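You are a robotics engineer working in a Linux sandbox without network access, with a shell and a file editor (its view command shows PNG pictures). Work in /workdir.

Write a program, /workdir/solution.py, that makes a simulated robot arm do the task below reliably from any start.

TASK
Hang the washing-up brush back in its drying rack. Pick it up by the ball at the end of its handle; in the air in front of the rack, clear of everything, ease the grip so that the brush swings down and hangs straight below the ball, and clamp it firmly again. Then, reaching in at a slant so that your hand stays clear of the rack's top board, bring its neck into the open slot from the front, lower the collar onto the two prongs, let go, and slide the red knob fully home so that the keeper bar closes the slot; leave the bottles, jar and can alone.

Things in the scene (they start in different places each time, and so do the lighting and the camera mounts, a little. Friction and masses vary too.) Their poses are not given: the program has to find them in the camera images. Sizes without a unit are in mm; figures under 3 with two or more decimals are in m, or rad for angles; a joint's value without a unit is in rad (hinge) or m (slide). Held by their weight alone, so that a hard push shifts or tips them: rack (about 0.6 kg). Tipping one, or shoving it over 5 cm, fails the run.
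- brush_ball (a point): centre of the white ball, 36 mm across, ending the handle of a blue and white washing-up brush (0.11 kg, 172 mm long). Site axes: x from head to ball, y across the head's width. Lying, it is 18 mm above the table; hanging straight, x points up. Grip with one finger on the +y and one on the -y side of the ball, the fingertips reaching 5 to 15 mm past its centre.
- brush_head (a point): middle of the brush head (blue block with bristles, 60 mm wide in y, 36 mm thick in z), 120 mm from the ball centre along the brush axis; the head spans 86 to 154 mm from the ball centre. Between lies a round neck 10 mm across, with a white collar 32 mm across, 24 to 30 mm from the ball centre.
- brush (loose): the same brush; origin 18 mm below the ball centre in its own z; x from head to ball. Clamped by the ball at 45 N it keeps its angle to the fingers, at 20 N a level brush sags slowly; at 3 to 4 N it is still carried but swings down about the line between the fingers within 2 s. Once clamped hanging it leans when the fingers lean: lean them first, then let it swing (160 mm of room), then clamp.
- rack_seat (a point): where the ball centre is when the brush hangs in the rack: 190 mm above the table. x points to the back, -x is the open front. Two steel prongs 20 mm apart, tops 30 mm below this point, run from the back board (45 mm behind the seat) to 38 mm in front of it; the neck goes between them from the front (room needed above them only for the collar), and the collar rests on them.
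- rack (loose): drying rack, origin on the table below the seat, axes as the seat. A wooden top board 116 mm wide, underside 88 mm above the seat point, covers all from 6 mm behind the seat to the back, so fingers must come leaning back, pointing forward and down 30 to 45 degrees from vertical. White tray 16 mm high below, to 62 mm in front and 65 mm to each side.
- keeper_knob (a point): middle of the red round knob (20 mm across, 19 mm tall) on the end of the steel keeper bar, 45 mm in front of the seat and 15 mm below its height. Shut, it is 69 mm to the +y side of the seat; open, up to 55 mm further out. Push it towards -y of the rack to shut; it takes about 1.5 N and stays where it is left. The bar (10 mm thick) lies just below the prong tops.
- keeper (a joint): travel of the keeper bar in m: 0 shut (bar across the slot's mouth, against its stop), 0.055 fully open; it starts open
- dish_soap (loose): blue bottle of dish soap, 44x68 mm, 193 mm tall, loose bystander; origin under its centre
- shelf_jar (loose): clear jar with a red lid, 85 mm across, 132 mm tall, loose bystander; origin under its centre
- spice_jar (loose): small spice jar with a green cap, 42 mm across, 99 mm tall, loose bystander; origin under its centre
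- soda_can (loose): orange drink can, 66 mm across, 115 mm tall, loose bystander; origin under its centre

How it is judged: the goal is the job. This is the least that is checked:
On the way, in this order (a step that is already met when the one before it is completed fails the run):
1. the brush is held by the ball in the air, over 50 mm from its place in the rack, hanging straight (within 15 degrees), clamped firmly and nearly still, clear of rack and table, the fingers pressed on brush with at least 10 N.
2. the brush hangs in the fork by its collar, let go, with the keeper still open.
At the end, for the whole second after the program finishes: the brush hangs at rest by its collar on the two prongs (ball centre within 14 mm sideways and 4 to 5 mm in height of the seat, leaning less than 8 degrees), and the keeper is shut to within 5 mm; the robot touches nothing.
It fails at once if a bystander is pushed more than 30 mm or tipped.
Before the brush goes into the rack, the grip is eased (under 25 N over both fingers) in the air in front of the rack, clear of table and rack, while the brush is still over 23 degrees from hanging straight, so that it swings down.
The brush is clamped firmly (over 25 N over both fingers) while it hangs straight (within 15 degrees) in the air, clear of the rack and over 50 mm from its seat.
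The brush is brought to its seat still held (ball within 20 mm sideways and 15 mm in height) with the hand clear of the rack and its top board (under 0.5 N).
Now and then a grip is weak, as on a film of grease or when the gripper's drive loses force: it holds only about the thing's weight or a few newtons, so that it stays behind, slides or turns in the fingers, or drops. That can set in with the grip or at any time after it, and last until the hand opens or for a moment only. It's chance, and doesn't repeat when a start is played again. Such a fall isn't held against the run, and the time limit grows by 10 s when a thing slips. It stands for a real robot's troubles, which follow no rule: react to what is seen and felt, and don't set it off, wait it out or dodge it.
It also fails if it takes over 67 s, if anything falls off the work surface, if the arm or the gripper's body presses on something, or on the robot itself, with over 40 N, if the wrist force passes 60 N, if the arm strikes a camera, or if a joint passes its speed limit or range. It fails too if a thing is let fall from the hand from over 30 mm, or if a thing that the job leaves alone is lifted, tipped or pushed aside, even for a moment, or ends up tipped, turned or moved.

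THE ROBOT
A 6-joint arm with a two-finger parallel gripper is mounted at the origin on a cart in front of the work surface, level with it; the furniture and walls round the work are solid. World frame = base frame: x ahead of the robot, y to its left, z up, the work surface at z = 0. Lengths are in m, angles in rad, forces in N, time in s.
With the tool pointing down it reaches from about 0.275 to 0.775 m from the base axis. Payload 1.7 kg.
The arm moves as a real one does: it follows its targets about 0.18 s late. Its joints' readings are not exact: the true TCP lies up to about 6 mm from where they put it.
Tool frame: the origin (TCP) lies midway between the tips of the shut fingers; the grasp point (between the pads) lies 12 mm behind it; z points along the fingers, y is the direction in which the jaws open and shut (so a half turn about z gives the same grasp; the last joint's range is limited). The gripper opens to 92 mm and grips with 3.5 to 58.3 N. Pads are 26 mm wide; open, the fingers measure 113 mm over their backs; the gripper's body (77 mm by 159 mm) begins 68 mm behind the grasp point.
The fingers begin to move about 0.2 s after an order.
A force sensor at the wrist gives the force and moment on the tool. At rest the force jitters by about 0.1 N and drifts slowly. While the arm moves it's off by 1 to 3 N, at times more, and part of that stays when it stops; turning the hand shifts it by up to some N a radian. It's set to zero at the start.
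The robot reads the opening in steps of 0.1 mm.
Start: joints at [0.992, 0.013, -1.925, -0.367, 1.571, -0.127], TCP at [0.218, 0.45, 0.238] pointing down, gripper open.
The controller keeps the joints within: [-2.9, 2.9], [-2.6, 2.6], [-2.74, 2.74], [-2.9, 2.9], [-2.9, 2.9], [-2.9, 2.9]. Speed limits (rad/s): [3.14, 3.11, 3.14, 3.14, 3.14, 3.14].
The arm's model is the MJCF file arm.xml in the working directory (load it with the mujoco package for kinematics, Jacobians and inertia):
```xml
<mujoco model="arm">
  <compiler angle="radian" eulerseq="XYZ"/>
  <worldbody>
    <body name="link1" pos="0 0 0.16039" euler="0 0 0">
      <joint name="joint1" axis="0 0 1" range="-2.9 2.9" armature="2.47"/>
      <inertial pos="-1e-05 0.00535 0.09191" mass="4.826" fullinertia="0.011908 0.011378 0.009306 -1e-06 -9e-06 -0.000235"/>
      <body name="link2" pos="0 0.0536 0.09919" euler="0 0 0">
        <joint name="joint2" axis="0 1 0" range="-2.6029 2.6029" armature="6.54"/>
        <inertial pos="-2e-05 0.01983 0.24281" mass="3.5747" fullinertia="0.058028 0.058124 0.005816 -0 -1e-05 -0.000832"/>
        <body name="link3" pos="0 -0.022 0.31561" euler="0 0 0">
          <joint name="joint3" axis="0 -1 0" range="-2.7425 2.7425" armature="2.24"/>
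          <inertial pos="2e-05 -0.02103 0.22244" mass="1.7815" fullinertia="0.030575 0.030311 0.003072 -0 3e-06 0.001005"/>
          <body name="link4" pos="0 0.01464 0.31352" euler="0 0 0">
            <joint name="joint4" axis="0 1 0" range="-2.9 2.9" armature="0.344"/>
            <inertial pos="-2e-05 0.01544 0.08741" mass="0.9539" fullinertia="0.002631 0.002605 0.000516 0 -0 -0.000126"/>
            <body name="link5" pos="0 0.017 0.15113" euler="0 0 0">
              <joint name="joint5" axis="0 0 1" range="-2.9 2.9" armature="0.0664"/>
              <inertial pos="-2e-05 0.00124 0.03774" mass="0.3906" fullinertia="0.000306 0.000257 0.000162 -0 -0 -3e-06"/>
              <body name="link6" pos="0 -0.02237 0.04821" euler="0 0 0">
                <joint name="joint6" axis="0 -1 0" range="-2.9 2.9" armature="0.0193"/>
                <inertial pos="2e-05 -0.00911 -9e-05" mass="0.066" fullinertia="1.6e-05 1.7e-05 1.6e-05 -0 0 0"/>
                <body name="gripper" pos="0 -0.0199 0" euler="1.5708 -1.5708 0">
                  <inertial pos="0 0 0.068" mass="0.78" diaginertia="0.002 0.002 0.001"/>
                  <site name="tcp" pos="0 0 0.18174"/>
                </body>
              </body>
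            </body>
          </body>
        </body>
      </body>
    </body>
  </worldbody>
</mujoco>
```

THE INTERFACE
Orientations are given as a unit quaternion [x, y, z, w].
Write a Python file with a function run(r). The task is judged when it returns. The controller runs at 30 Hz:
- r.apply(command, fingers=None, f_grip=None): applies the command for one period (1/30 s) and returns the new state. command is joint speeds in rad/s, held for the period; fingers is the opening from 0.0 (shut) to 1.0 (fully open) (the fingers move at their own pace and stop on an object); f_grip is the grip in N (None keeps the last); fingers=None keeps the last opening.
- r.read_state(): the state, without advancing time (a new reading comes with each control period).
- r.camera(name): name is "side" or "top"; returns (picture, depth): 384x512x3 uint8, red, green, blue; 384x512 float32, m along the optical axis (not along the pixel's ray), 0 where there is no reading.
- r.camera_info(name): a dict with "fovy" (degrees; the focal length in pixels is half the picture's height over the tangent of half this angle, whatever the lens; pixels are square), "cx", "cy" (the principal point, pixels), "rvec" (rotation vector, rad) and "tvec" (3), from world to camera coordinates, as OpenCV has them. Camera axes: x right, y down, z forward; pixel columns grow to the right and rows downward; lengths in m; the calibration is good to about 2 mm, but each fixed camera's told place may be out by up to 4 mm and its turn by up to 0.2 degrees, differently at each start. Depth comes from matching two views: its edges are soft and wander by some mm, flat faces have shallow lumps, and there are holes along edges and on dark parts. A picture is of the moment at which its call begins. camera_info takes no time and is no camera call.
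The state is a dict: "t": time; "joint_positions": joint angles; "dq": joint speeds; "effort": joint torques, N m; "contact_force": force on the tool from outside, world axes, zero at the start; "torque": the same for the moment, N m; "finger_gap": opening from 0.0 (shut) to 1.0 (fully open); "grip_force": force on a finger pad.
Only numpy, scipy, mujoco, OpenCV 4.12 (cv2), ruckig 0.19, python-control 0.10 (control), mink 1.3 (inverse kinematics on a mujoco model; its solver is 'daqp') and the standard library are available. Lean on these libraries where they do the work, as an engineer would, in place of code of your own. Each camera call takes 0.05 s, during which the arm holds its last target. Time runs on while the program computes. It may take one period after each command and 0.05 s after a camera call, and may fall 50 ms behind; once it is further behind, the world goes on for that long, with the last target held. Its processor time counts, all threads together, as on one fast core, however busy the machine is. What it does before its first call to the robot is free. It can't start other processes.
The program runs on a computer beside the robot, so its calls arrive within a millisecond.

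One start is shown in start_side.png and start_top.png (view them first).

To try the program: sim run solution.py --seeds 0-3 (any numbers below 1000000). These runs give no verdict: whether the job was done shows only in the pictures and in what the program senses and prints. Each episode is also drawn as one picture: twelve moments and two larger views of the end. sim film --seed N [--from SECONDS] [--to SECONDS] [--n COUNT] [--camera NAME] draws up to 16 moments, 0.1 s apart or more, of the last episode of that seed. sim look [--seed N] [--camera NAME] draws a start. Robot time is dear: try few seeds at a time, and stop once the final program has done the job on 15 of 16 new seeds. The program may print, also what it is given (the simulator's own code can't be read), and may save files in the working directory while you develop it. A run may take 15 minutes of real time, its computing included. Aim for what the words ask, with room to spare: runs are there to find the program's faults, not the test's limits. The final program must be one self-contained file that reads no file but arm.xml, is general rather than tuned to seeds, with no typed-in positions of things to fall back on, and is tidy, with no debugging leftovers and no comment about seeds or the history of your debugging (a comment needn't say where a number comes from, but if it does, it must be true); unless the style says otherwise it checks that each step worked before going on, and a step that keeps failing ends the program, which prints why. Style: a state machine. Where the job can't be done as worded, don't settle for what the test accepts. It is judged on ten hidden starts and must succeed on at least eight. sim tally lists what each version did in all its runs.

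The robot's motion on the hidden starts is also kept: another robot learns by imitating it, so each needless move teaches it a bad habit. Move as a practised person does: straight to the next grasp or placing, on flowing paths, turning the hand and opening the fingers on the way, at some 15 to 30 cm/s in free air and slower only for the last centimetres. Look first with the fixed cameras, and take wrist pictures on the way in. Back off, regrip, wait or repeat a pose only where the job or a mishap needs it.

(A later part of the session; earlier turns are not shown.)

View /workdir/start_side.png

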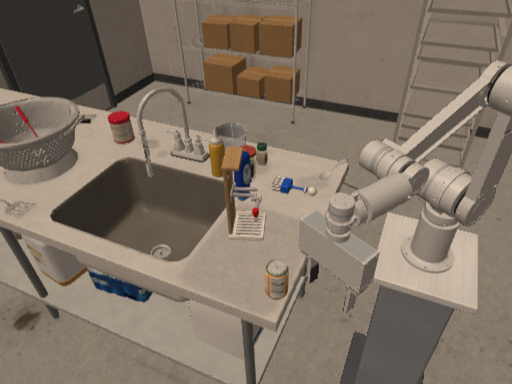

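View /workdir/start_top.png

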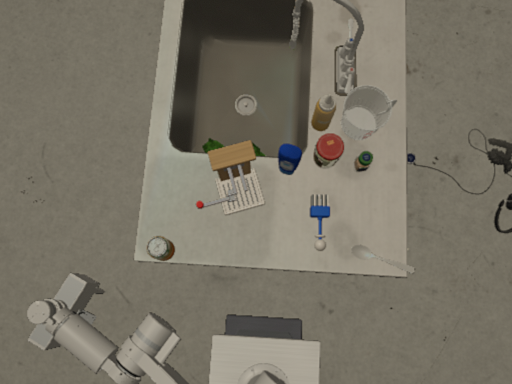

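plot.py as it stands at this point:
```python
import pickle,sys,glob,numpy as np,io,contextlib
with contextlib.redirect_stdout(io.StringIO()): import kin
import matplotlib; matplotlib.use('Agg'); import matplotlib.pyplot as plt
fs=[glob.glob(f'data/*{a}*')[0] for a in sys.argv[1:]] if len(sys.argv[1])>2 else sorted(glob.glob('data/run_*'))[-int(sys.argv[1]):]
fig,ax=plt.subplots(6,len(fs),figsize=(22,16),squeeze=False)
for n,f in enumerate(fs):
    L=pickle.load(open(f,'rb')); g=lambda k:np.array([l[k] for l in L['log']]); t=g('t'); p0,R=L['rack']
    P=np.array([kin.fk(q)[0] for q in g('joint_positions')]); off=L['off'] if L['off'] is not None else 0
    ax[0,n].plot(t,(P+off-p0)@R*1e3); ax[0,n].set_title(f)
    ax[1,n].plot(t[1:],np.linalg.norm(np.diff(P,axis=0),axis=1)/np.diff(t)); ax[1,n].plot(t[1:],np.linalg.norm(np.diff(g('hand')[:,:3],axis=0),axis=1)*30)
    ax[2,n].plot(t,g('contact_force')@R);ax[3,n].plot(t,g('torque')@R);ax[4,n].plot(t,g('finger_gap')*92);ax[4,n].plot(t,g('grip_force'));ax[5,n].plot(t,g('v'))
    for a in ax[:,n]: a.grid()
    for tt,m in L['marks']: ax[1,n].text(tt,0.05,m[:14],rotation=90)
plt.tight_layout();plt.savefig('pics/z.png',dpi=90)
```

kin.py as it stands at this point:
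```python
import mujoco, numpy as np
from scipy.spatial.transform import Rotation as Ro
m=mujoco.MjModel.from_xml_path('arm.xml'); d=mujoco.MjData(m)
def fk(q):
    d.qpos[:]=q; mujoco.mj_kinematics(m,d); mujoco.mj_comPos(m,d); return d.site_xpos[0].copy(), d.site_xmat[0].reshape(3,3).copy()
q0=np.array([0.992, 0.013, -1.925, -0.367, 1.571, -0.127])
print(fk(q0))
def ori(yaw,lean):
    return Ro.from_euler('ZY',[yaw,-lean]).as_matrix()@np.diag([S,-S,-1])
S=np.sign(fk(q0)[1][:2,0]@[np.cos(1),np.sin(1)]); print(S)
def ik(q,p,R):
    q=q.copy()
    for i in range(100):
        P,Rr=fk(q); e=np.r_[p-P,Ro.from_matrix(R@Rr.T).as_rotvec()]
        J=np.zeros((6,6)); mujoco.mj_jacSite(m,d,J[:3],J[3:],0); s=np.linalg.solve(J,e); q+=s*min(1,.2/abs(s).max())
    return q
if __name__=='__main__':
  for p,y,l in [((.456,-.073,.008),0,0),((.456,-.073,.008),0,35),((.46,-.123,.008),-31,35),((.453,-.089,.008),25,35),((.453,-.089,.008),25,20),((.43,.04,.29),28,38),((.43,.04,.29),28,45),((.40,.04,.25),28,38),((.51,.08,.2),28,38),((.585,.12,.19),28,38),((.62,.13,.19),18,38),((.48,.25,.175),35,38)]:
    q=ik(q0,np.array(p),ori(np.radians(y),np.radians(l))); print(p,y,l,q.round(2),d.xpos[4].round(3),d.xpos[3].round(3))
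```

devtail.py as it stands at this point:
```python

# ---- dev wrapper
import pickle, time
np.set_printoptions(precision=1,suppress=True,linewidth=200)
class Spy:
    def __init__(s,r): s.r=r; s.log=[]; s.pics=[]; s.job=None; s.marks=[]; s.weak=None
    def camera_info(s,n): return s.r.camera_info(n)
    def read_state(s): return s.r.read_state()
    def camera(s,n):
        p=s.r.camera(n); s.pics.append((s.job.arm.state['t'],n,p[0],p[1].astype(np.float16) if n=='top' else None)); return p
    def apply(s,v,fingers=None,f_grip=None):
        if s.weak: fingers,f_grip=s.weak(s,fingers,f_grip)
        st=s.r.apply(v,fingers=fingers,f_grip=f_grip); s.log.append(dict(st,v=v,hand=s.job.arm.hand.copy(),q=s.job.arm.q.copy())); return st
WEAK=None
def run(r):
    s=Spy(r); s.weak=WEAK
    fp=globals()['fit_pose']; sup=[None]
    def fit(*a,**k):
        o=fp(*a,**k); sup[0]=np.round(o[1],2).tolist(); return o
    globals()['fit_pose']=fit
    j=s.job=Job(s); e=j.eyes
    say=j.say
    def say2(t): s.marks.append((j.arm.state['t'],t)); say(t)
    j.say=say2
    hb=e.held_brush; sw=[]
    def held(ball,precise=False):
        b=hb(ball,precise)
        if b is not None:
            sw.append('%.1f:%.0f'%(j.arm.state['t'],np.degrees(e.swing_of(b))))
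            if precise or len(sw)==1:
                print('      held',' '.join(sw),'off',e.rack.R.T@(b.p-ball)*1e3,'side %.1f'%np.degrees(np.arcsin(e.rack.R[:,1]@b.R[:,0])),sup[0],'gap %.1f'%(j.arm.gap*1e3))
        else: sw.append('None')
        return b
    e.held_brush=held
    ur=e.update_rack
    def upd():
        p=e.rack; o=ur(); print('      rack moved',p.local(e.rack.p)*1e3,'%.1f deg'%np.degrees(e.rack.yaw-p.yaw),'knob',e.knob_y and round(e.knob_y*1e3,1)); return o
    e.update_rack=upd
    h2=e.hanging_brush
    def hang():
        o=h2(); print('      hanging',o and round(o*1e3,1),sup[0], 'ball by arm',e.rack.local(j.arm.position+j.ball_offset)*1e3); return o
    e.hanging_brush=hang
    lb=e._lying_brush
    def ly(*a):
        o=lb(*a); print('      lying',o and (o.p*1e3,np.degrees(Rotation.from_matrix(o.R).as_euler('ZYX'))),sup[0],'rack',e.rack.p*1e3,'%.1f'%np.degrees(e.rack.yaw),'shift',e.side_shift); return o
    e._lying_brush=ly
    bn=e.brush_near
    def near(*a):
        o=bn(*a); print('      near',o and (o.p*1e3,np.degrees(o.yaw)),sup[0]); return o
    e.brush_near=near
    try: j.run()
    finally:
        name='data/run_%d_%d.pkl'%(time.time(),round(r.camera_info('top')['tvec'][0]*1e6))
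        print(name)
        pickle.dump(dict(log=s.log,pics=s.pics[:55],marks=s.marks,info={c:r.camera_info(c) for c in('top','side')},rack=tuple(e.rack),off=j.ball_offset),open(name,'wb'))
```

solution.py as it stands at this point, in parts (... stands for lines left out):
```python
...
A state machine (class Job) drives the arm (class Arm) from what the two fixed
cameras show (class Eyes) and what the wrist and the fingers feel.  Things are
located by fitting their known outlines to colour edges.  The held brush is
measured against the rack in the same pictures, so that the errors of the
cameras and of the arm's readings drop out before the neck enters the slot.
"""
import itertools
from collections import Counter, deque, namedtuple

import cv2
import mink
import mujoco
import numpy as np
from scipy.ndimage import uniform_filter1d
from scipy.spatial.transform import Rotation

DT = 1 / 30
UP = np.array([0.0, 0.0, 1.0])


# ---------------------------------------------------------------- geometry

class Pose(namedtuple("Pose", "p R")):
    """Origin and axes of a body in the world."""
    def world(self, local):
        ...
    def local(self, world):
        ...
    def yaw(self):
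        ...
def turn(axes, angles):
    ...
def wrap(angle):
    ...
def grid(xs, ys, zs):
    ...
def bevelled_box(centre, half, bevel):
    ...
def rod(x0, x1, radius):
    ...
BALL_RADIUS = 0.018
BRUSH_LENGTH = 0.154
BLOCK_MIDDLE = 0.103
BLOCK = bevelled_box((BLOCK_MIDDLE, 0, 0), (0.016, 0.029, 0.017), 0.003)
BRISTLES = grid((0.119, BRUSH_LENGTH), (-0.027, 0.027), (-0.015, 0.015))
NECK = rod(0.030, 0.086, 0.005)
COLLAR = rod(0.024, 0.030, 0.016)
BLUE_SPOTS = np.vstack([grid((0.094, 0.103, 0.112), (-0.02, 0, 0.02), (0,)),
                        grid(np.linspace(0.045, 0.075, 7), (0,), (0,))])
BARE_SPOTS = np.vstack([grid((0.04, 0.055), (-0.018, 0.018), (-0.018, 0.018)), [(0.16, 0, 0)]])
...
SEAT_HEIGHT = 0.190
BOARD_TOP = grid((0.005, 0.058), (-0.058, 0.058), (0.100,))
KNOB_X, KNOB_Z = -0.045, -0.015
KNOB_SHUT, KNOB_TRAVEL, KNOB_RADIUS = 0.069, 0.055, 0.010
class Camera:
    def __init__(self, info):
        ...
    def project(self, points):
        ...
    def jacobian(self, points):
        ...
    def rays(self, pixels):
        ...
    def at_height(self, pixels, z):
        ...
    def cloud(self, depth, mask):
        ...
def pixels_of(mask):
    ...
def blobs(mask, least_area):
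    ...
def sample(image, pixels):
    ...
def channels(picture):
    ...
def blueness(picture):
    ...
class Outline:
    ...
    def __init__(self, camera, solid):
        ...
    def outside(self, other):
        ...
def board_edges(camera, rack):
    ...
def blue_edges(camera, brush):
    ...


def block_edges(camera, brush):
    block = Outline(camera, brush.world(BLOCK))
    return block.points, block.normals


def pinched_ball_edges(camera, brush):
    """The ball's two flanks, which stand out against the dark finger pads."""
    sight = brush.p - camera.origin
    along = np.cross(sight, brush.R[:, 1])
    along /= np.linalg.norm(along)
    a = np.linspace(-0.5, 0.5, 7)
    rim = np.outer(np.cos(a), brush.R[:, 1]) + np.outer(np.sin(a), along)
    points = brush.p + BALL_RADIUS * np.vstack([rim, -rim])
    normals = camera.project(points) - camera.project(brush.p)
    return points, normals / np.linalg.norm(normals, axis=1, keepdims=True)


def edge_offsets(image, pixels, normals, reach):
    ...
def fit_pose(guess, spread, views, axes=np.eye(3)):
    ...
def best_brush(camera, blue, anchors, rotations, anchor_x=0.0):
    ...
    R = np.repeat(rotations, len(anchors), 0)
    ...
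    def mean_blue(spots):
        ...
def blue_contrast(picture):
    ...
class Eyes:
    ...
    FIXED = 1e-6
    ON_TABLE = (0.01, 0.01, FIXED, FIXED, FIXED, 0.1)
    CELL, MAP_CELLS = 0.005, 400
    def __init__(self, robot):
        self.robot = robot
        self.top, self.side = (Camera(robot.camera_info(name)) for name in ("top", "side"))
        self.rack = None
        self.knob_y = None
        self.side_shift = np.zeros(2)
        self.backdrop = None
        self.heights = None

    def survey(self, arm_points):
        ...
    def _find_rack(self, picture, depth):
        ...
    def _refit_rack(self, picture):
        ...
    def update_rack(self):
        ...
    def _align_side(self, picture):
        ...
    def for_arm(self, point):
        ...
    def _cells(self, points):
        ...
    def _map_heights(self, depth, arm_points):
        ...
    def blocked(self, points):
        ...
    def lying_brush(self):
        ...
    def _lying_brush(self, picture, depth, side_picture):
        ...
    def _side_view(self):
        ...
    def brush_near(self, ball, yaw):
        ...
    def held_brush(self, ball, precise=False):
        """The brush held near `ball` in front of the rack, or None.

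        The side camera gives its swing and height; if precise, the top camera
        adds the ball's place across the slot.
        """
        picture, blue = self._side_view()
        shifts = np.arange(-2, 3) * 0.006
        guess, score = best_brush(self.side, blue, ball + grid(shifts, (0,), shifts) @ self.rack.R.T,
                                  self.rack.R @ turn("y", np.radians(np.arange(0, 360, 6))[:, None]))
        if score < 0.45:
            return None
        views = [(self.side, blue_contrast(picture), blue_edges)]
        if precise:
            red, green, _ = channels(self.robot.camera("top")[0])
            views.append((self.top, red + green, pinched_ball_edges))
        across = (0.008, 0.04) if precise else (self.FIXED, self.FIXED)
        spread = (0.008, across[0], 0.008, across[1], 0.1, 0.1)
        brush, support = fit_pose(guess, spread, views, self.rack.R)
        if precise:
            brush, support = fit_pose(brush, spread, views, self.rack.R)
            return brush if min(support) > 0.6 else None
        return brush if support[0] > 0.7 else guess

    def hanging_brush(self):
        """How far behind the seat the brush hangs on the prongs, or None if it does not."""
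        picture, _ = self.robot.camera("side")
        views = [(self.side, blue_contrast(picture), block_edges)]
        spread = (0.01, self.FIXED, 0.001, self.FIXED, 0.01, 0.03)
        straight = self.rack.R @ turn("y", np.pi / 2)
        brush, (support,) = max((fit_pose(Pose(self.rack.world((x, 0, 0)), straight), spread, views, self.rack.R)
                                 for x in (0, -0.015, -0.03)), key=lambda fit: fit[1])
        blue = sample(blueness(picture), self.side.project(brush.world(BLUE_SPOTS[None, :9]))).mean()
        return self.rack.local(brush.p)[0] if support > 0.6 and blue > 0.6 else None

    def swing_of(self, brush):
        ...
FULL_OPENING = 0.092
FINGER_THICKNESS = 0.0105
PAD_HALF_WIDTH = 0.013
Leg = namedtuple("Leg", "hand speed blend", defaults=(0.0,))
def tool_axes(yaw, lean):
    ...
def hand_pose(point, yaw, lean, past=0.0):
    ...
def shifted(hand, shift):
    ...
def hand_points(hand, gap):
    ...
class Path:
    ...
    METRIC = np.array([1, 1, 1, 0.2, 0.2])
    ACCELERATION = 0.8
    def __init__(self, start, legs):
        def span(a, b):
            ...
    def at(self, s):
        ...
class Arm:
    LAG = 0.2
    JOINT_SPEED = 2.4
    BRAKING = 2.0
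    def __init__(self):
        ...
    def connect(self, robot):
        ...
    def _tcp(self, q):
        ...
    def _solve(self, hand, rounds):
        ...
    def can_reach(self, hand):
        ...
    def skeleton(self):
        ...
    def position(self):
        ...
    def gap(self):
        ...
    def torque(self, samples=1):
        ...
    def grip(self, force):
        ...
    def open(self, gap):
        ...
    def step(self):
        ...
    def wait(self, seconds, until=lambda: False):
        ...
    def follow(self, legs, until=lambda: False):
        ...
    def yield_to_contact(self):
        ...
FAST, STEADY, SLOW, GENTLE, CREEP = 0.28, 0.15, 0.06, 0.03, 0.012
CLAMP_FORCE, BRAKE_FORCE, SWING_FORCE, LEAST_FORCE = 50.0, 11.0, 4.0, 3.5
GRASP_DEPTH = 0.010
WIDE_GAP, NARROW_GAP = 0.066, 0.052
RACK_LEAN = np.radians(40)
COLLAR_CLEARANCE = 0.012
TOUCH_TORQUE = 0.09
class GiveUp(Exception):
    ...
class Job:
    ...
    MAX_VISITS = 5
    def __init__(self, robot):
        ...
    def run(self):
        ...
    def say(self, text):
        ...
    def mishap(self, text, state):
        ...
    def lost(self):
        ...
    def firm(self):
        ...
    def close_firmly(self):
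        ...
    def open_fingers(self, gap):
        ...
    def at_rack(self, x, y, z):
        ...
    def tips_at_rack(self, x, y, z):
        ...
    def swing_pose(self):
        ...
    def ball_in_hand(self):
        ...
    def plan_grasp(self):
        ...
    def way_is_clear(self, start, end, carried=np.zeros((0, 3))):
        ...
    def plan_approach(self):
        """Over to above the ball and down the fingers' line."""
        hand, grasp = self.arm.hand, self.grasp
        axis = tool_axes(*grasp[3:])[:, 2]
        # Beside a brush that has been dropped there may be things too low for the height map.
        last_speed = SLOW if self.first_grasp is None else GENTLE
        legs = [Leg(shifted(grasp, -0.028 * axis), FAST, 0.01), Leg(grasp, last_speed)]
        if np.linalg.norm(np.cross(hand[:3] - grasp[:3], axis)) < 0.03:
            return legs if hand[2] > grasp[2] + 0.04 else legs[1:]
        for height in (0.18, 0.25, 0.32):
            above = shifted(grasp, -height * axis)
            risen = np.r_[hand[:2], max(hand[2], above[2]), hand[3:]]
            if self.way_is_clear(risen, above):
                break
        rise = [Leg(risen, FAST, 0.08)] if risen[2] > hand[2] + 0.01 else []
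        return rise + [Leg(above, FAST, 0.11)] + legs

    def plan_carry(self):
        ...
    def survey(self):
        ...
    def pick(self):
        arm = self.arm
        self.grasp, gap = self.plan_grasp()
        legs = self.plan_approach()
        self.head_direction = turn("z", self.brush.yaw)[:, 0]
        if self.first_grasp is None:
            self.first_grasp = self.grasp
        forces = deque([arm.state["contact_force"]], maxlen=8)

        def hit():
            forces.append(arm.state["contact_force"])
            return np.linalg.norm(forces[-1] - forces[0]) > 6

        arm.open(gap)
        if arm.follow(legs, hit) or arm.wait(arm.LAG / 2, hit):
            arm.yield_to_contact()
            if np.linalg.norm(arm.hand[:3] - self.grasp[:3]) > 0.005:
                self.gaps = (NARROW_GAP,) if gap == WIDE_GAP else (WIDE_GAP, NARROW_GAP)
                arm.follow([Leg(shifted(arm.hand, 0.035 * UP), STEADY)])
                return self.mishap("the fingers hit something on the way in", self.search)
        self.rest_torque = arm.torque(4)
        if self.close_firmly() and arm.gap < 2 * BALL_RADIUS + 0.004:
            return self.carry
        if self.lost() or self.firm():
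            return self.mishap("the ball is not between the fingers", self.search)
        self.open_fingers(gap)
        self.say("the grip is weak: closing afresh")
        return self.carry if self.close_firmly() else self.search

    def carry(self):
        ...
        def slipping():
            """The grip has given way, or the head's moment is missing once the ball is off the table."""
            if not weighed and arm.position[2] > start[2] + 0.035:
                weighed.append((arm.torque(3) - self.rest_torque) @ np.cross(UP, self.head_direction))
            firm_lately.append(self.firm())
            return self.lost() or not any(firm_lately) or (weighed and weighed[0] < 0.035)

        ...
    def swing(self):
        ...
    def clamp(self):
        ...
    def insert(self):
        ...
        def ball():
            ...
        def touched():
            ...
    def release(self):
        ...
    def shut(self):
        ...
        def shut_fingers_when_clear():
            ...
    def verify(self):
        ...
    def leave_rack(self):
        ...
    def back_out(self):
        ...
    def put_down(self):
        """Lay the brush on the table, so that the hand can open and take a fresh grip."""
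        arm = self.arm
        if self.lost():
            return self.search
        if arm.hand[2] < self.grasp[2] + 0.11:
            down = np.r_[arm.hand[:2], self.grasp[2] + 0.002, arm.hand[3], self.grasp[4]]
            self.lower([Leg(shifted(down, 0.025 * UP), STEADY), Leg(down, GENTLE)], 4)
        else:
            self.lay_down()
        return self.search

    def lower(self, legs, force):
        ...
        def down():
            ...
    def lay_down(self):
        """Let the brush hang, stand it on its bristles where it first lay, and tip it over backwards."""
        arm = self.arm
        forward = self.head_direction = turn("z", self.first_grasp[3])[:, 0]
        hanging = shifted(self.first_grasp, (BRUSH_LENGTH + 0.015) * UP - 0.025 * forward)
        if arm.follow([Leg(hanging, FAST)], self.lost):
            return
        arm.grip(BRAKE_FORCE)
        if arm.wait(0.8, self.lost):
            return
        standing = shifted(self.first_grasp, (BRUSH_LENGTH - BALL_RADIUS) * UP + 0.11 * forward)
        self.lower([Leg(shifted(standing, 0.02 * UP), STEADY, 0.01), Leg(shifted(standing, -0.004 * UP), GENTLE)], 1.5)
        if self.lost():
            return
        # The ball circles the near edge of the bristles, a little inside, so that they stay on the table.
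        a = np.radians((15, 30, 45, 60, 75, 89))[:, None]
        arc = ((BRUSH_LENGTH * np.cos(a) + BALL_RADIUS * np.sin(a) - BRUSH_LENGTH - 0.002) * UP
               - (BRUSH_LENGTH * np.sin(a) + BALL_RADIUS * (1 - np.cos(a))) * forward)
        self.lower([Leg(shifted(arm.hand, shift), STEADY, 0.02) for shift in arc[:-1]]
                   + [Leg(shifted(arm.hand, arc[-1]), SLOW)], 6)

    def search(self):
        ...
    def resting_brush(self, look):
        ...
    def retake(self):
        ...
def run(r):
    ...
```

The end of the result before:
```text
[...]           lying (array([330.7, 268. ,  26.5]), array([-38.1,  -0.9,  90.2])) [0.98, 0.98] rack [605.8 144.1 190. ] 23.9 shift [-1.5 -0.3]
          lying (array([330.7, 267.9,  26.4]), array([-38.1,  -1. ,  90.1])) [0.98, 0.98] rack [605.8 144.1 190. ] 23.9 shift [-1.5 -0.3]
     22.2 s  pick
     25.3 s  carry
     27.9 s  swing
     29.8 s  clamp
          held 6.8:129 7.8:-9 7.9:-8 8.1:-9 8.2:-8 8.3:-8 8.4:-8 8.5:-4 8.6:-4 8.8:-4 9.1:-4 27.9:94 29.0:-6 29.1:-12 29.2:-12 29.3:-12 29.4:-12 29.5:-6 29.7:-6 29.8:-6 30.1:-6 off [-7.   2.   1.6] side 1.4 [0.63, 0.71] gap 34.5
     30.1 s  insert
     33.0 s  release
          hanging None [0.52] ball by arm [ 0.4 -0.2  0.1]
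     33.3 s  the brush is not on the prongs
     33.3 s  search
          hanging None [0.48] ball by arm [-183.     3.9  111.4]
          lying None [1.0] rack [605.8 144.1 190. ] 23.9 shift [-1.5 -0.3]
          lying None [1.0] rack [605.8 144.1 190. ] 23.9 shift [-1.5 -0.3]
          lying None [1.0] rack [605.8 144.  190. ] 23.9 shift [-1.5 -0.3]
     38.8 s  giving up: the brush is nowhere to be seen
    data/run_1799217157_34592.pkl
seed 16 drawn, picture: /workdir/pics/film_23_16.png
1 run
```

```bash
cd /workdir; python plot.py _34592; cat > t9.py <<'E'
import pickle,glob,numpy as np,io,contextlib
with contextlib.redirect_stdout(io.StringIO()): import kin
for f in sorted(glob.glob('data/run_*')):
    L=pickle.load(open(f,'rb')); g=lambda k:np.array([l[k] for l in L['log']]); t=g('t'); T=g('torque'); H=g('hand'); G=g('finger_gap')*92
    z=np.array([kin.fk(q)[0][2] for q in g('joint_positions')])
    for tt,m in L['marks']:
        if m=='carry':
            i=np.searchsorted(t,tt); k=i
            while G[k]<50: k-=1
            k-=5; y=H[i,3]; a=np.array([-np.sin(y),np.cos(y),0]); rest=T[k-3:k+1].mean(0)
            j=i+np.argmax(z[i:]>H[i,2]+.035)
            print(f[-10:],tt.__round__(1),((T[j-5:j+4]-rest)@a).round(2),'lean %.1f'%np.degrees(H[j,4]))
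E
python t9.py
```

View /workdir/pics/z.png

View /workdir/pics/film_23_16.png

```text
_39290.pkl 4.3 [0.11 0.1  0.12 0.12 0.13 0.14 0.15 0.13 0.15] lean 5.7
_48583.pkl 4.5 [0.15 0.13 0.13 0.14 0.15 0.17 0.13 0.2  0.22] lean 5.7
_39698.pkl 4.1 [0.11 0.11 0.13 0.12 0.13 0.15 0.15 0.16 0.18] lean 5.7
_46779.pkl 4.6 [0.13 0.13 0.12 0.13 0.15 0.12 0.16 0.2  0.2 ] lean 5.7
_49108.pkl 4.3 [0.11 0.1  0.12 0.13 0.14 0.16 0.16 0.19 0.18] lean 4.8
_49108.pkl 10.2 [0.14 0.13 0.12 0.13 0.13 0.15 0.1  0.17 0.2 ] lean 5.7
_23392.pkl 4.4 [0.1  0.11 0.12 0.12 0.13 0.15 0.16 0.17 0.18] lean 5.7
_23392.pkl 7.8 [0.1  0.1  0.11 0.12 0.12 0.14 0.15 0.16 0.17] lean 5.7
6_8617.pkl 4.2 [0.13 0.13 0.14 0.13 0.14 0.14 0.16 0.16 0.18] lean 5.7
6_8617.pkl 13.3 [0.12 0.12 0.11 0.11 0.14 0.14 0.16 0.16 0.18] lean 5.7
6_8617.pkl 21.4 [-0.03 -0.03 -0.04 -0.05 -0.05 -0.02 -0.05 -0.06 -0.05] lean 21.9
7_8617.pkl 4.0 [0.13 0.12 0.13 0.13 0.14 0.16 0.17 0.17 0.18] lean 5.7
7_8617.pkl 13.5 [0.13 0.14 0.11 0.12 0.14 0.16 0.16 0.16 0.18] lean 5.7
1_3841.pkl 4.3 [0.13 0.11 0.12 0.13 0.13 0.14 0.16 0.14 0.13] lean 0.0
_34592.pkl 4.4 [0.1  0.09 0.1  0.1  0.11 0.11 0.12 0.1  0.1 ] lean 0.0
_34592.pkl 16.4 [-0.03 -0.04 -0.04 -0.02 -0.02 -0.01  0.01  0.03  0.06] lean -27.1
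_34592.pkl 25.3 [0.23 0.23 0.22 0.25 0.25 0.25 0.26 0.26 0.2 ] lean 33.4
```

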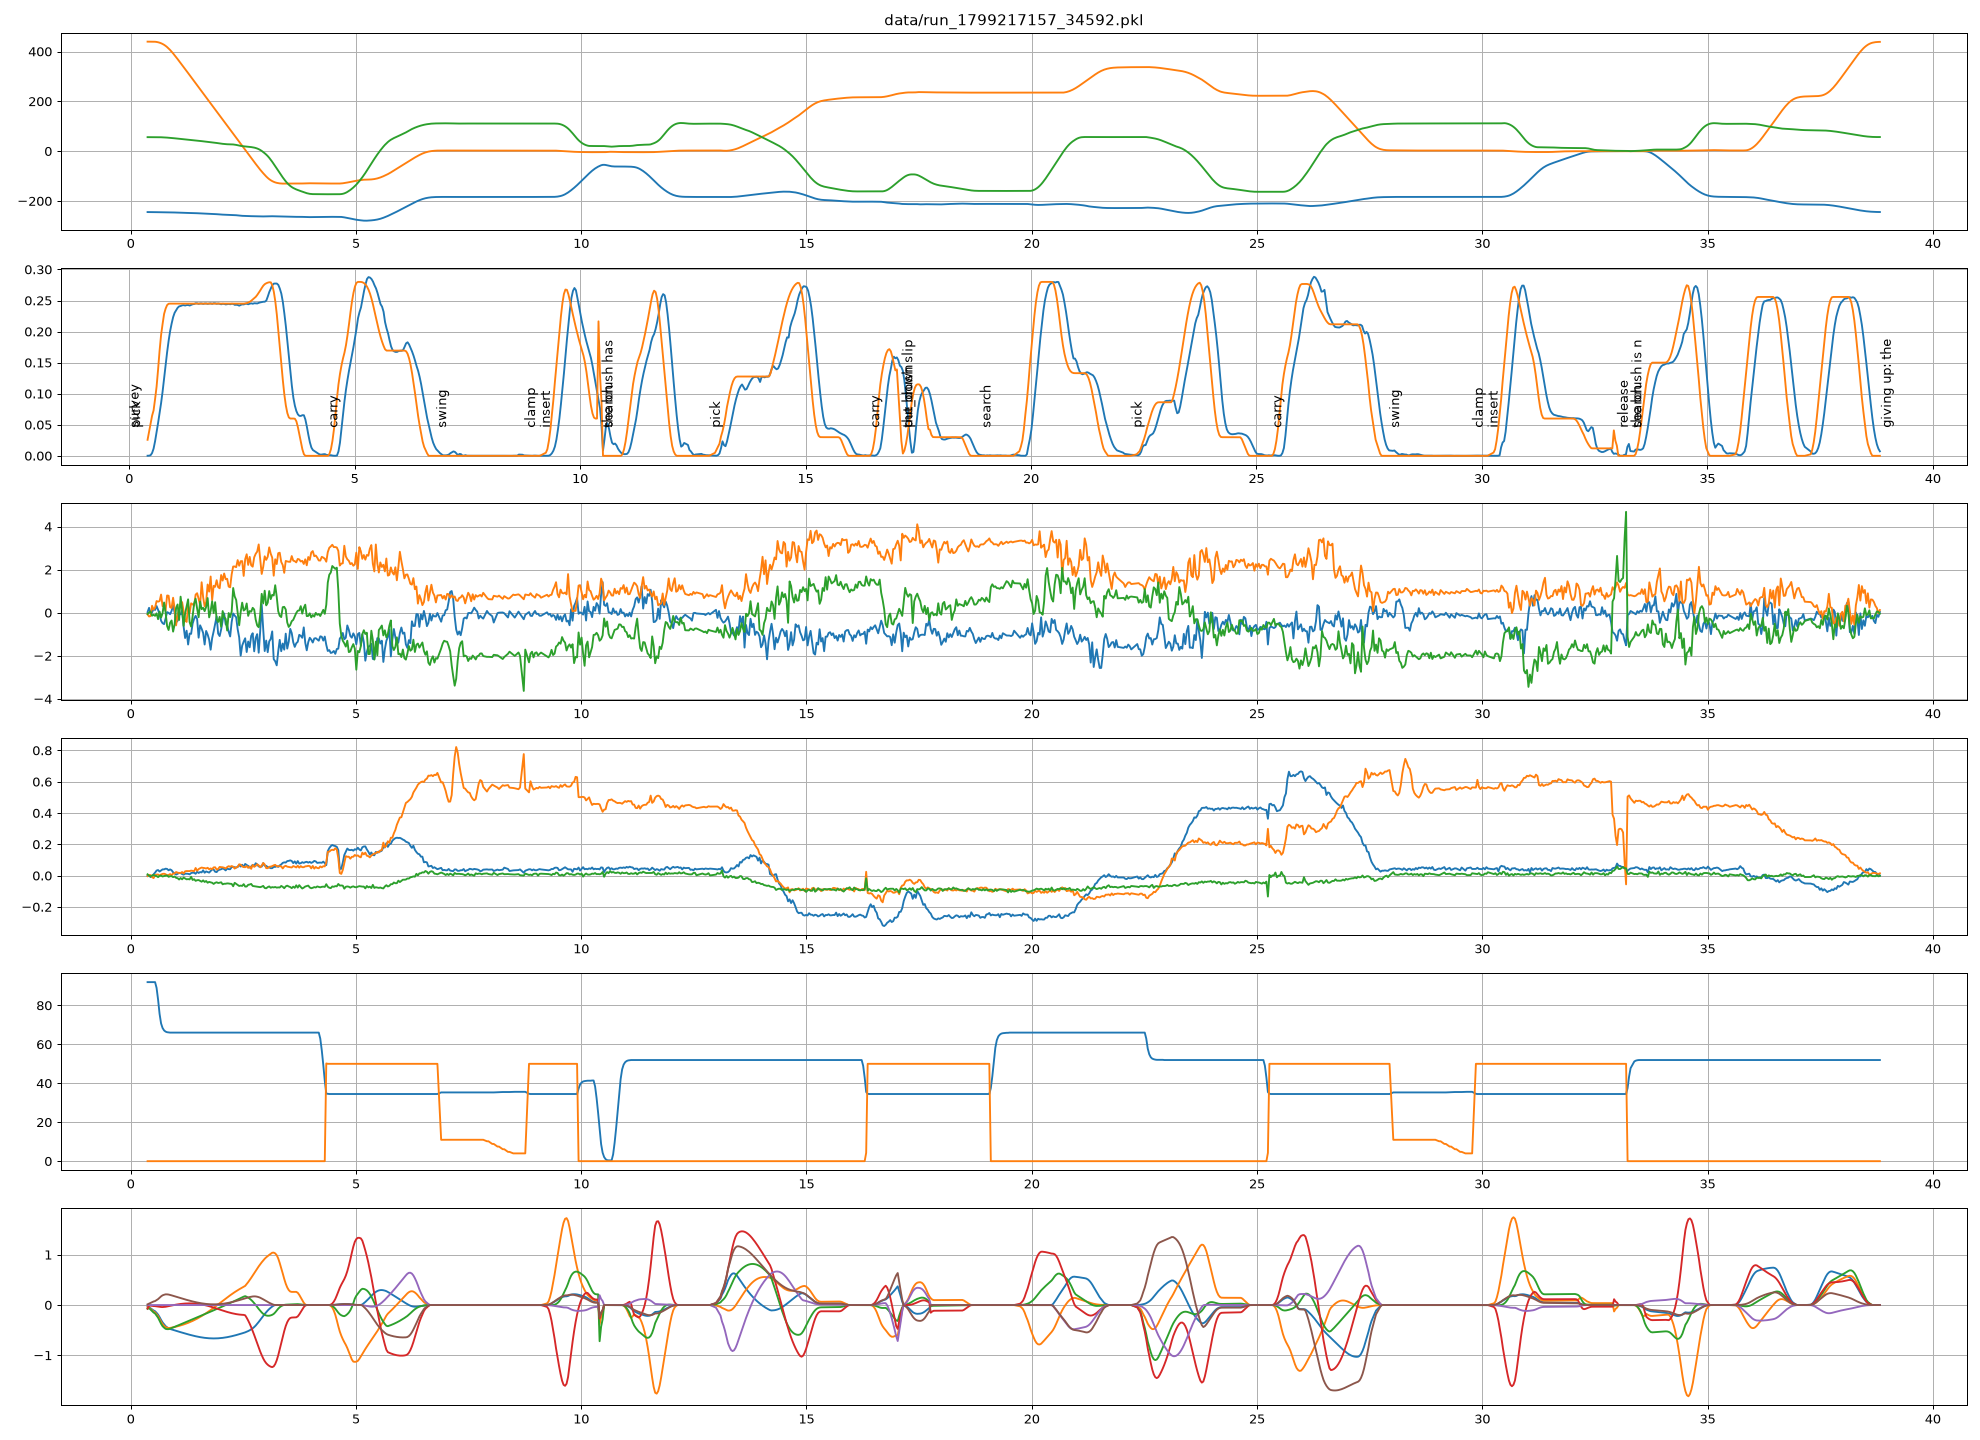

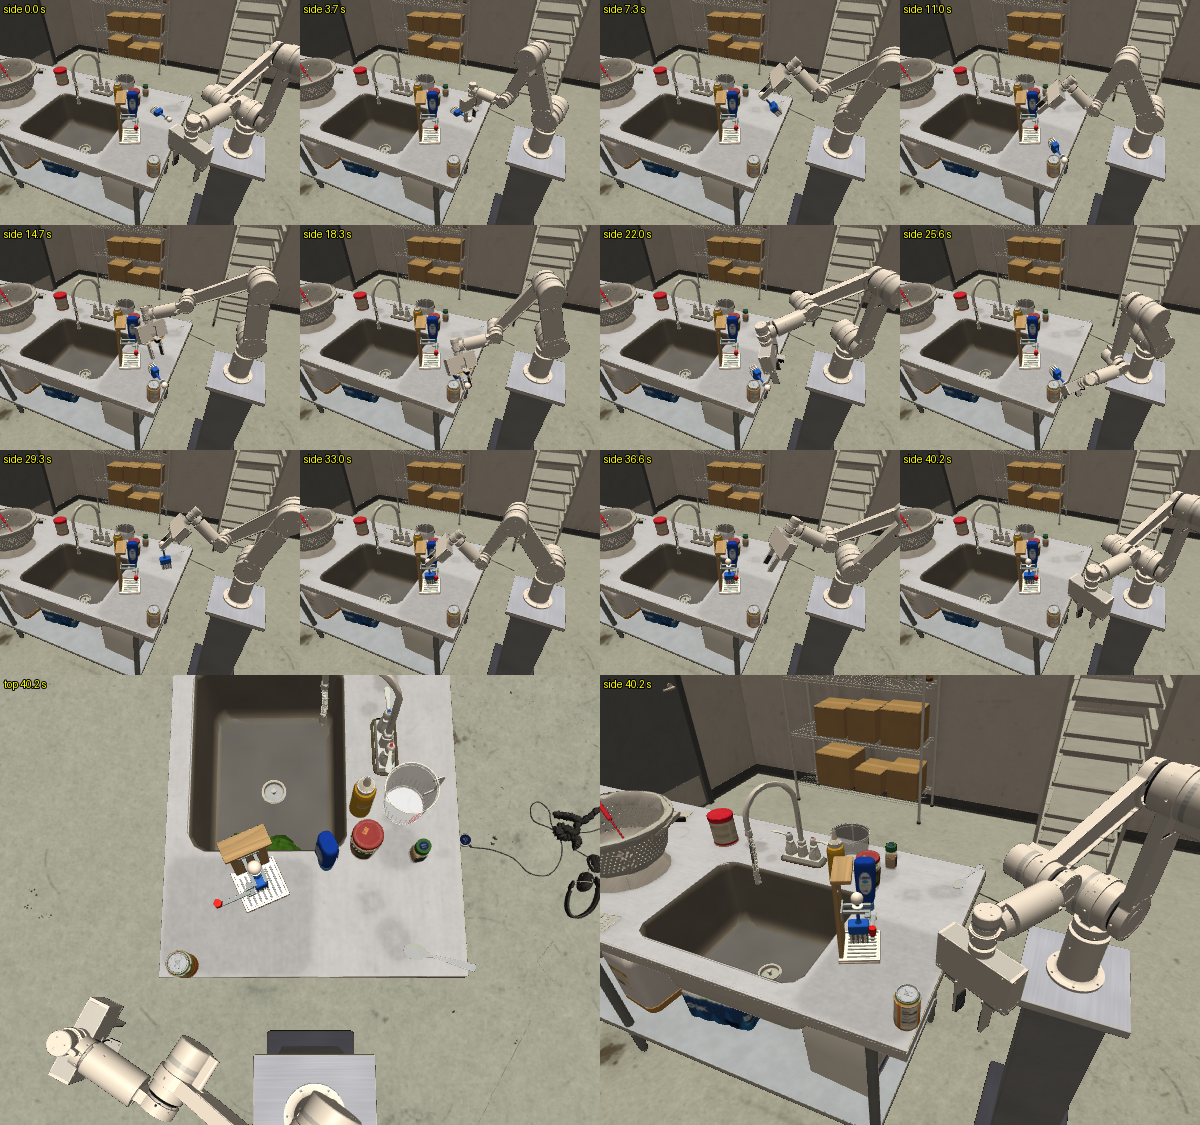

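```bash
cd /workdir; cat > e4.py <<'E'
exec(open('ed.py').read())
rep("DT = 1 / 30\n","cv2.setNumThreads(1)\n\nDT = 1 / 30\n")
rep("last_speed = SLOW if self.first_grasp is None else GENTLE","last_speed = SLOW if self.first_grasp is None else CREEP")
rep('''        legs = [Leg(shifted(grasp, -0.028 * axis), FAST, 0.01), Leg(grasp, last_speed)]
        if np.linalg.norm(np.cross(hand[:3] - grasp[:3], axis)) < 0.03:
            return legs if hand[2] > grasp[2] + 0.04 else legs[1:]
''','''        legs = [Leg(shifted(grasp, -0.034 * axis), FAST, 0.008), Leg(shifted(grasp, -0.02 * axis), SLOW),
                Leg(grasp, last_speed)]
        if np.linalg.norm(np.cross(hand[:3] - grasp[:3], axis)) < 0.03:
            return legs if hand[2] > grasp[2] + 0.03 else [Leg(grasp, 2 * CREEP)]
''')
rep("            if not weighed and arm.position[2]","            if not weighed and start[4] == 0 and arm.position[2]")
rep('''            self.lower([Leg(shifted(down, 0.025 * UP), STEADY), Leg(down, GENTLE)], 4)''',
'''            arm.follow([Leg(shifted(down, 0.015 * UP), STEADY)], self.lost)
            arm.grip(BRAKE_FORCE)
            self.lower([Leg(down, GENTLE)], 3)''')
rep("(BRUSH_LENGTH + 0.015) * UP - 0.025","(BRUSH_LENGTH + 0.005) * UP - 0.025")
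rep('''        self.heights = None
''','''        self.heights = None
        self.roll = np.eye(3)       # of the brush in the hand, about its own axis
''')
rep('''self.rack.R @ turn("y", np.radians(np.arange(0, 360, 6))[:, None]))''','''self.rack.R @ turn("y", np.radians(np.arange(0, 360, 6))[:, None]) @ self.roll)''')
rep('''self.rack.R @ turn("y", np.pi / 2)''','''self.rack.R @ turn("y", np.pi / 2) @ self.roll''')
rep('''def pinched_ball_edges(camera, brush):
    """The ball's two flanks, which stand out against the dark finger pads."""
    sight = brush.p - camera.origin
    along = np.cross(sight, brush.R[:, 1])
''','''def pinched_ball_edges(across, camera, brush):
    """The ball's two flanks, which stand out against the dark finger pads."""
    along = np.cross(brush.p - camera.origin, across)
''')
rep("np.outer(np.cos(a), brush.R[:, 1])","np.outer(np.cos(a), across)")
rep("red + green, pinched_ball_edges))","red + green, partial(pinched_ball_edges, self.rack.R[:, 1])))")
rep("from collections import Counter, deque, namedtuple\n","from collections import Counter, deque, namedtuple\nfrom functools import partial\n")
rep('''        self.head_direction = turn("z", self.brush.yaw)[:, 0]
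''','''        self.head_direction = turn("z", self.brush.yaw)[:, 0]
        self.eyes.roll = turn("x", np.arctan2(self.brush.R[2, 1], self.brush.R[2, 2]))
''')
open('solution.py','w').write(s)
E
python e4.py
python - <<'E'
s=open('devtail.py').read()
s=s.replace("        name='data/run","""        e_=[l for l in s.log if 3<l['grip_force']<10.5]
        if len(e_)>2:
            fz=np.array([l['contact_force'][2] for l in e_]); k=fz.argmin(); print('      low-force phase: Fz dip %.1f at t=%.2f f=%.1f'%(fz[k]-np.median(fz),e_[k]['t'],e_[k]['grip_force']))
        name='data/run""")
open('devtail.py','w').write(s)
E
i=0; for c in "14:'swing',1.0,'drop',0.35" "16:'insert',0.6,'drop',0.35" "17:'insert',1.5,'drop',0.9" "0:'x',0,'drop'"; do i=$((i+1)); (cat solution.py devtail.py inj.py; echo "WEAK=mk(${c#*:})") > dev$i.py; sim run dev$i.py --seeds ${c%%:*} > out$i.txt 2>&1 & done; wait; cat out[1-4].txt
```

```text
seed 14: ran (36.17 s)
  peaks (forces smoothed over 0.04 s; joint_speed as a share of its limit): {'wrist_N': 34.21, 'joint_speed': 0.48}
  printed:
      0.0 s  survey
          lying (array([472.9, -84. ,  18. ]), array([-1.9, -0. ,  0. ])) [1.0, 1.0] rack [620.2 145.  190. ] 32.7 shift [-0.4 -0.6]
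      0.0 s  pick
      4.2 s  carry
          held 6.5:130 off [ 4.8 -0.  -3. ] side 0.3 [0.98] gap 34.5
      6.5 s  swing
          INJECT drop at 7.5 [-171.1   -0.7  102.7]
      8.3 s  clamp
      8.5 s  the clamp does not hold
      8.5 s  put_down
      8.5 s  search
          lying (array([ 473.9, -245.7,   18. ]), array([104.4,   0. ,   0. ])) [1.0, 0.89] rack [620.2 145.  190. ] 32.6 shift [-0.4 -0.6]
          lying (array([ 474. , -246.3,   18. ]), array([104.3,   0.6,   1.1])) [1.0, 0.54] rack [620.2 145.  190. ] 32.6 shift [-0.4 -0.6]
      9.4 s  pick
     14.3 s  the fingers hit something on the way in
     14.3 s  search
          near (array([ 474.7, -244.8,   18. ]), np.float64(104.08610681739788)) [1.0]
          near (array([ 474.8, -244.8,   18. ]), np.float64(104.15917166172706)) [1.0]
     14.8 s  pick
     17.5 s  carry
     17.9 s  the brush slips in the fingers
     17.9 s  put_down
     19.3 s  search
          near (array([ 481.4, -257.3,   18. ]), np.float64(105.53974697292902)) [1.0]
          near (array([ 481.4, -257.3,   18. ]), np.float64(105.49303707551613)) [1.0]
     20.0 s  pick
     21.0 s  carry
     24.3 s  swing
     26.3 s  clamp
          held 6.5:130 7.5:-11 7.6:-11 7.8:-11 None None None None None 24.3:-49 25.3:-10 25.4:-9 25.6:-9 25.7:-9 25.8:-9 25.9:-8 26.0:-8 26.1:-7 26.3:-7 26.6:-9 off [7.9 7.7 6.9] side 1.4 [1.0, 0.79] gap 34.5
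     26.6 s  insert
     29.2 s  release
          hanging -5.0 [0.53] ball by arm [ 0.2 -0.2  3.7]
     29.5 s  shut
          rack moved [ 0. -0.  0.] 0.0 deg knob 115.3
          rack moved [ 0.6 -2.   0. ] 1.0 deg knob 78.6
     34.8 s  verify
          rack moved [ 0.3 -0.8  0. ] 0.3 deg knob 70.4
          hanging -5.9 [0.38] ball by arm [-78.5 110.5  39.5]
     34.8 s  done: the brush hangs in the rack and the keeper is shut
          low-force phase: Fz dip -0.2 at t=7.75 f=8.9
    data/run_1799217316_32901.pkl
seed 14 drawn, picture: /workdir/pics/film_29_14.png
1 run
seed 16: ran (32.92 s)
  peaks (forces smoothed over 0.04 s; joint_speed as a share of its limit): {'wrist_N': 2.5, 'joint_speed': 0.52}
  printed:
      0.0 s  survey
          lying (array([428.7, -78.5,  18. ]), array([-26.4,   0. ,   0. ])) [1.0, 1.0] rack [605.8 144.1 190. ] 23.9 shift [-1.5 -0.3]
      0.0 s  pick
      4.3 s  carry
          held 6.7:128 off [-2.2 -0.  -0.6] side 0.5 [1.0] gap 34.5
      6.7 s  swing
      9.3 s  clamp
          held 6.7:128 7.7:-9 7.8:-8 8.0:-9 8.1:-8 8.2:-8 8.3:-8 8.4:-4 8.5:-5 8.7:-8 8.8:-4 8.9:-4 9.0:-8 9.1:-5 9.2:-4 9.3:-5 9.7:-6 off [-3.6  1.2 -1.3] side 2.7 [1.0, 1.0] gap 34.5
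      9.7 s  insert
          INJECT drop at 10.3 [-152.5   -3.9   82. ]
     11.1 s  the brush has dropped
     11.1 s  search
          hanging None [0.57] ball by arm [-179.7    2.5  109.5]
          lying (array([370.6, 278.2,  29.1]), array([-58.4,   0.5,  90.4])) [0.98, 1.0] rack [605.8 144.1 190. ] 23.9 shift [-1.5 -0.3]
          lying (array([370.6, 278.1,  29. ]), array([-58.4,   0.4,  90.4])) [0.98, 1.0] rack [605.8 144.1 190. ] 23.9 shift [-1.5 -0.3]
     13.4 s  pick
     18.1 s  carry
     21.0 s  swing
     23.1 s  clamp
          held 6.7:128 7.7:-9 7.8:-8 8.0:-9 8.1:-8 8.2:-8 8.3:-8 8.4:-4 8.5:-5 8.7:-8 8.8:-4 8.9:-4 9.0:-8 9.1:-5 9.2:-4 9.3:-5 9.7:-6 21.0:-82 22.0:13 22.1:12 22.2:12 22.4:12 22.5:11 22.6:10 22.7:9 22.8:7 22.9:5 23.1:7 23.4:8 off [-4.2  1.3  1.3] side 1.4 [1.0, 1.0] gap 34.5
     23.4 s  insert
     26.1 s  release
          hanging 1.7 [0.53] ball by arm [ 0.3 -0.1  2.3]
     26.4 s  shut
          rack moved [-0.  0.  0.] -0.0 deg knob 115.3
          rack moved [ 0. -0.  0.] 0.0 deg knob 75.1
     31.5 s  verify
          rack moved [ 0.  -0.1  0. ] -0.0 deg knob 69.2
          hanging 2.4 [0.68] ball by arm [-89.5 108.9  34. ]
     31.5 s  done: the brush hangs in the rack and the keeper is shut
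          low-force phase: Fz dip -0.3 at t=9.20 f=3.7
    data/run_1799217320_34592.pkl
seed 16 drawn, picture: /workdir/pics/film_27_16.png
1 run
seed 17: ran (17.72 s, 0.07 s of it while the program computed)
  peaks (forces smoothed over 0.04 s; joint_speed as a share of its limit): {'wrist_N': 2.81, 'joint_speed': 0.39}
  printed:
      0.0 s  survey
          lying (array([ 457. , -127.5,   18. ]), array([13.4, -0. ,  0. ])) [1.0, 1.0] rack [619.5 119.  190. ] 24.2 shift [-0.2 -1.3]
      0.0 s  pick
      4.3 s  carry
          held 6.6:128 off [-3.  -0.  -1.3] side -2.2 [1.0] gap 34.5
      6.6 s  swing
      8.5 s  clamp
          held 6.6:128 7.6:6 7.7:9 7.8:8 7.9:7 8.1:9 8.2:7 8.3:5 8.4:5 8.5:5 8.9:7 off [-3.7  5.6  1.1] side 2.2 [1.0, 0.79] gap 34.5
      8.9 s  insert
          INJECT drop at 10.4 [-33.6  -7.3   3.3]
     10.7 s  the collar did not come to rest on the prongs
     10.7 s  back_out
          rack moved [-0. -0.  0.] 0.1 deg knob 108.7
     12.1 s  search
          lying None [1.0] rack [619.5 119.  190. ] 24.2 shift [-0.2 -1.3]
          lying None [1.0] rack [619.5 119.  190. ] 24.3 shift [-0.2 -1.3]
          lying None [1.0] rack [619.5 119.  190. ] 24.3 shift [-0.2 -1.3]
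     16.2 s  giving up: the brush is nowhere to be seen
          low-force phase: Fz dip -0.2 at t=8.02 f=6.1
    data/run_1799217292_43657.pkl
seed 17 drawn, picture: /workdir/pics/film_26_17.png
1 run
seed 0: ran (18.75 s)
  peaks (forces smoothed over 0.04 s; joint_speed as a share of its limit): {'wrist_N': 5.49, 'joint_speed': 0.51}
  printed:
      0.0 s  survey
          lying (array([ 506.5, -107.3,   18. ]), array([ 2.1, -0. , -0. ])) [1.0, 1.0] rack [616.  129.7 190. ] 17.9 shift [1.3 2.4]
      0.0 s  pick
      4.3 s  carry
          held 6.7:129 off [ 2.8 -0.  -1.7] side -0.8 [1.0] gap 34.5
      6.7 s  swing
      9.1 s  clamp
          held 6.7:129 7.7:-10 7.8:-9 7.9:-10 8.0:-8 8.2:-9 8.3:-9 8.4:-7 8.5:-7 8.6:-8 8.7:-7 8.8:-7 9.0:-8 9.1:-8 9.4:-10 off [2.9 2.3 0.1] side 0.6 [1.0, 1.0] gap 34.5
      9.4 s  insert
     11.9 s  release
          hanging -1.9 [0.51] ball by arm [ 0.3 -0.2  6. ]
     12.2 s  shut
          rack moved [0. 0. 0.] 0.0 deg knob 118.2
          rack moved [ 0.  -0.1  0. ] 0.0 deg knob 75.0
     17.4 s  verify
          rack moved [ 0.  -0.1  0. ] 0.0 deg knob 69.3
          hanging -3.1 [0.47] ball by arm [-86.8 108.8  32.2]
     17.4 s  done: the brush hangs in the rack and the keeper is shut
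          low-force phase: Fz dip -0.2 at t=8.82 f=4.0
    data/run_1799217298_40424.pkl
seed 0 drawn, picture: /workdir/pics/film_28_0.png
1 run
```

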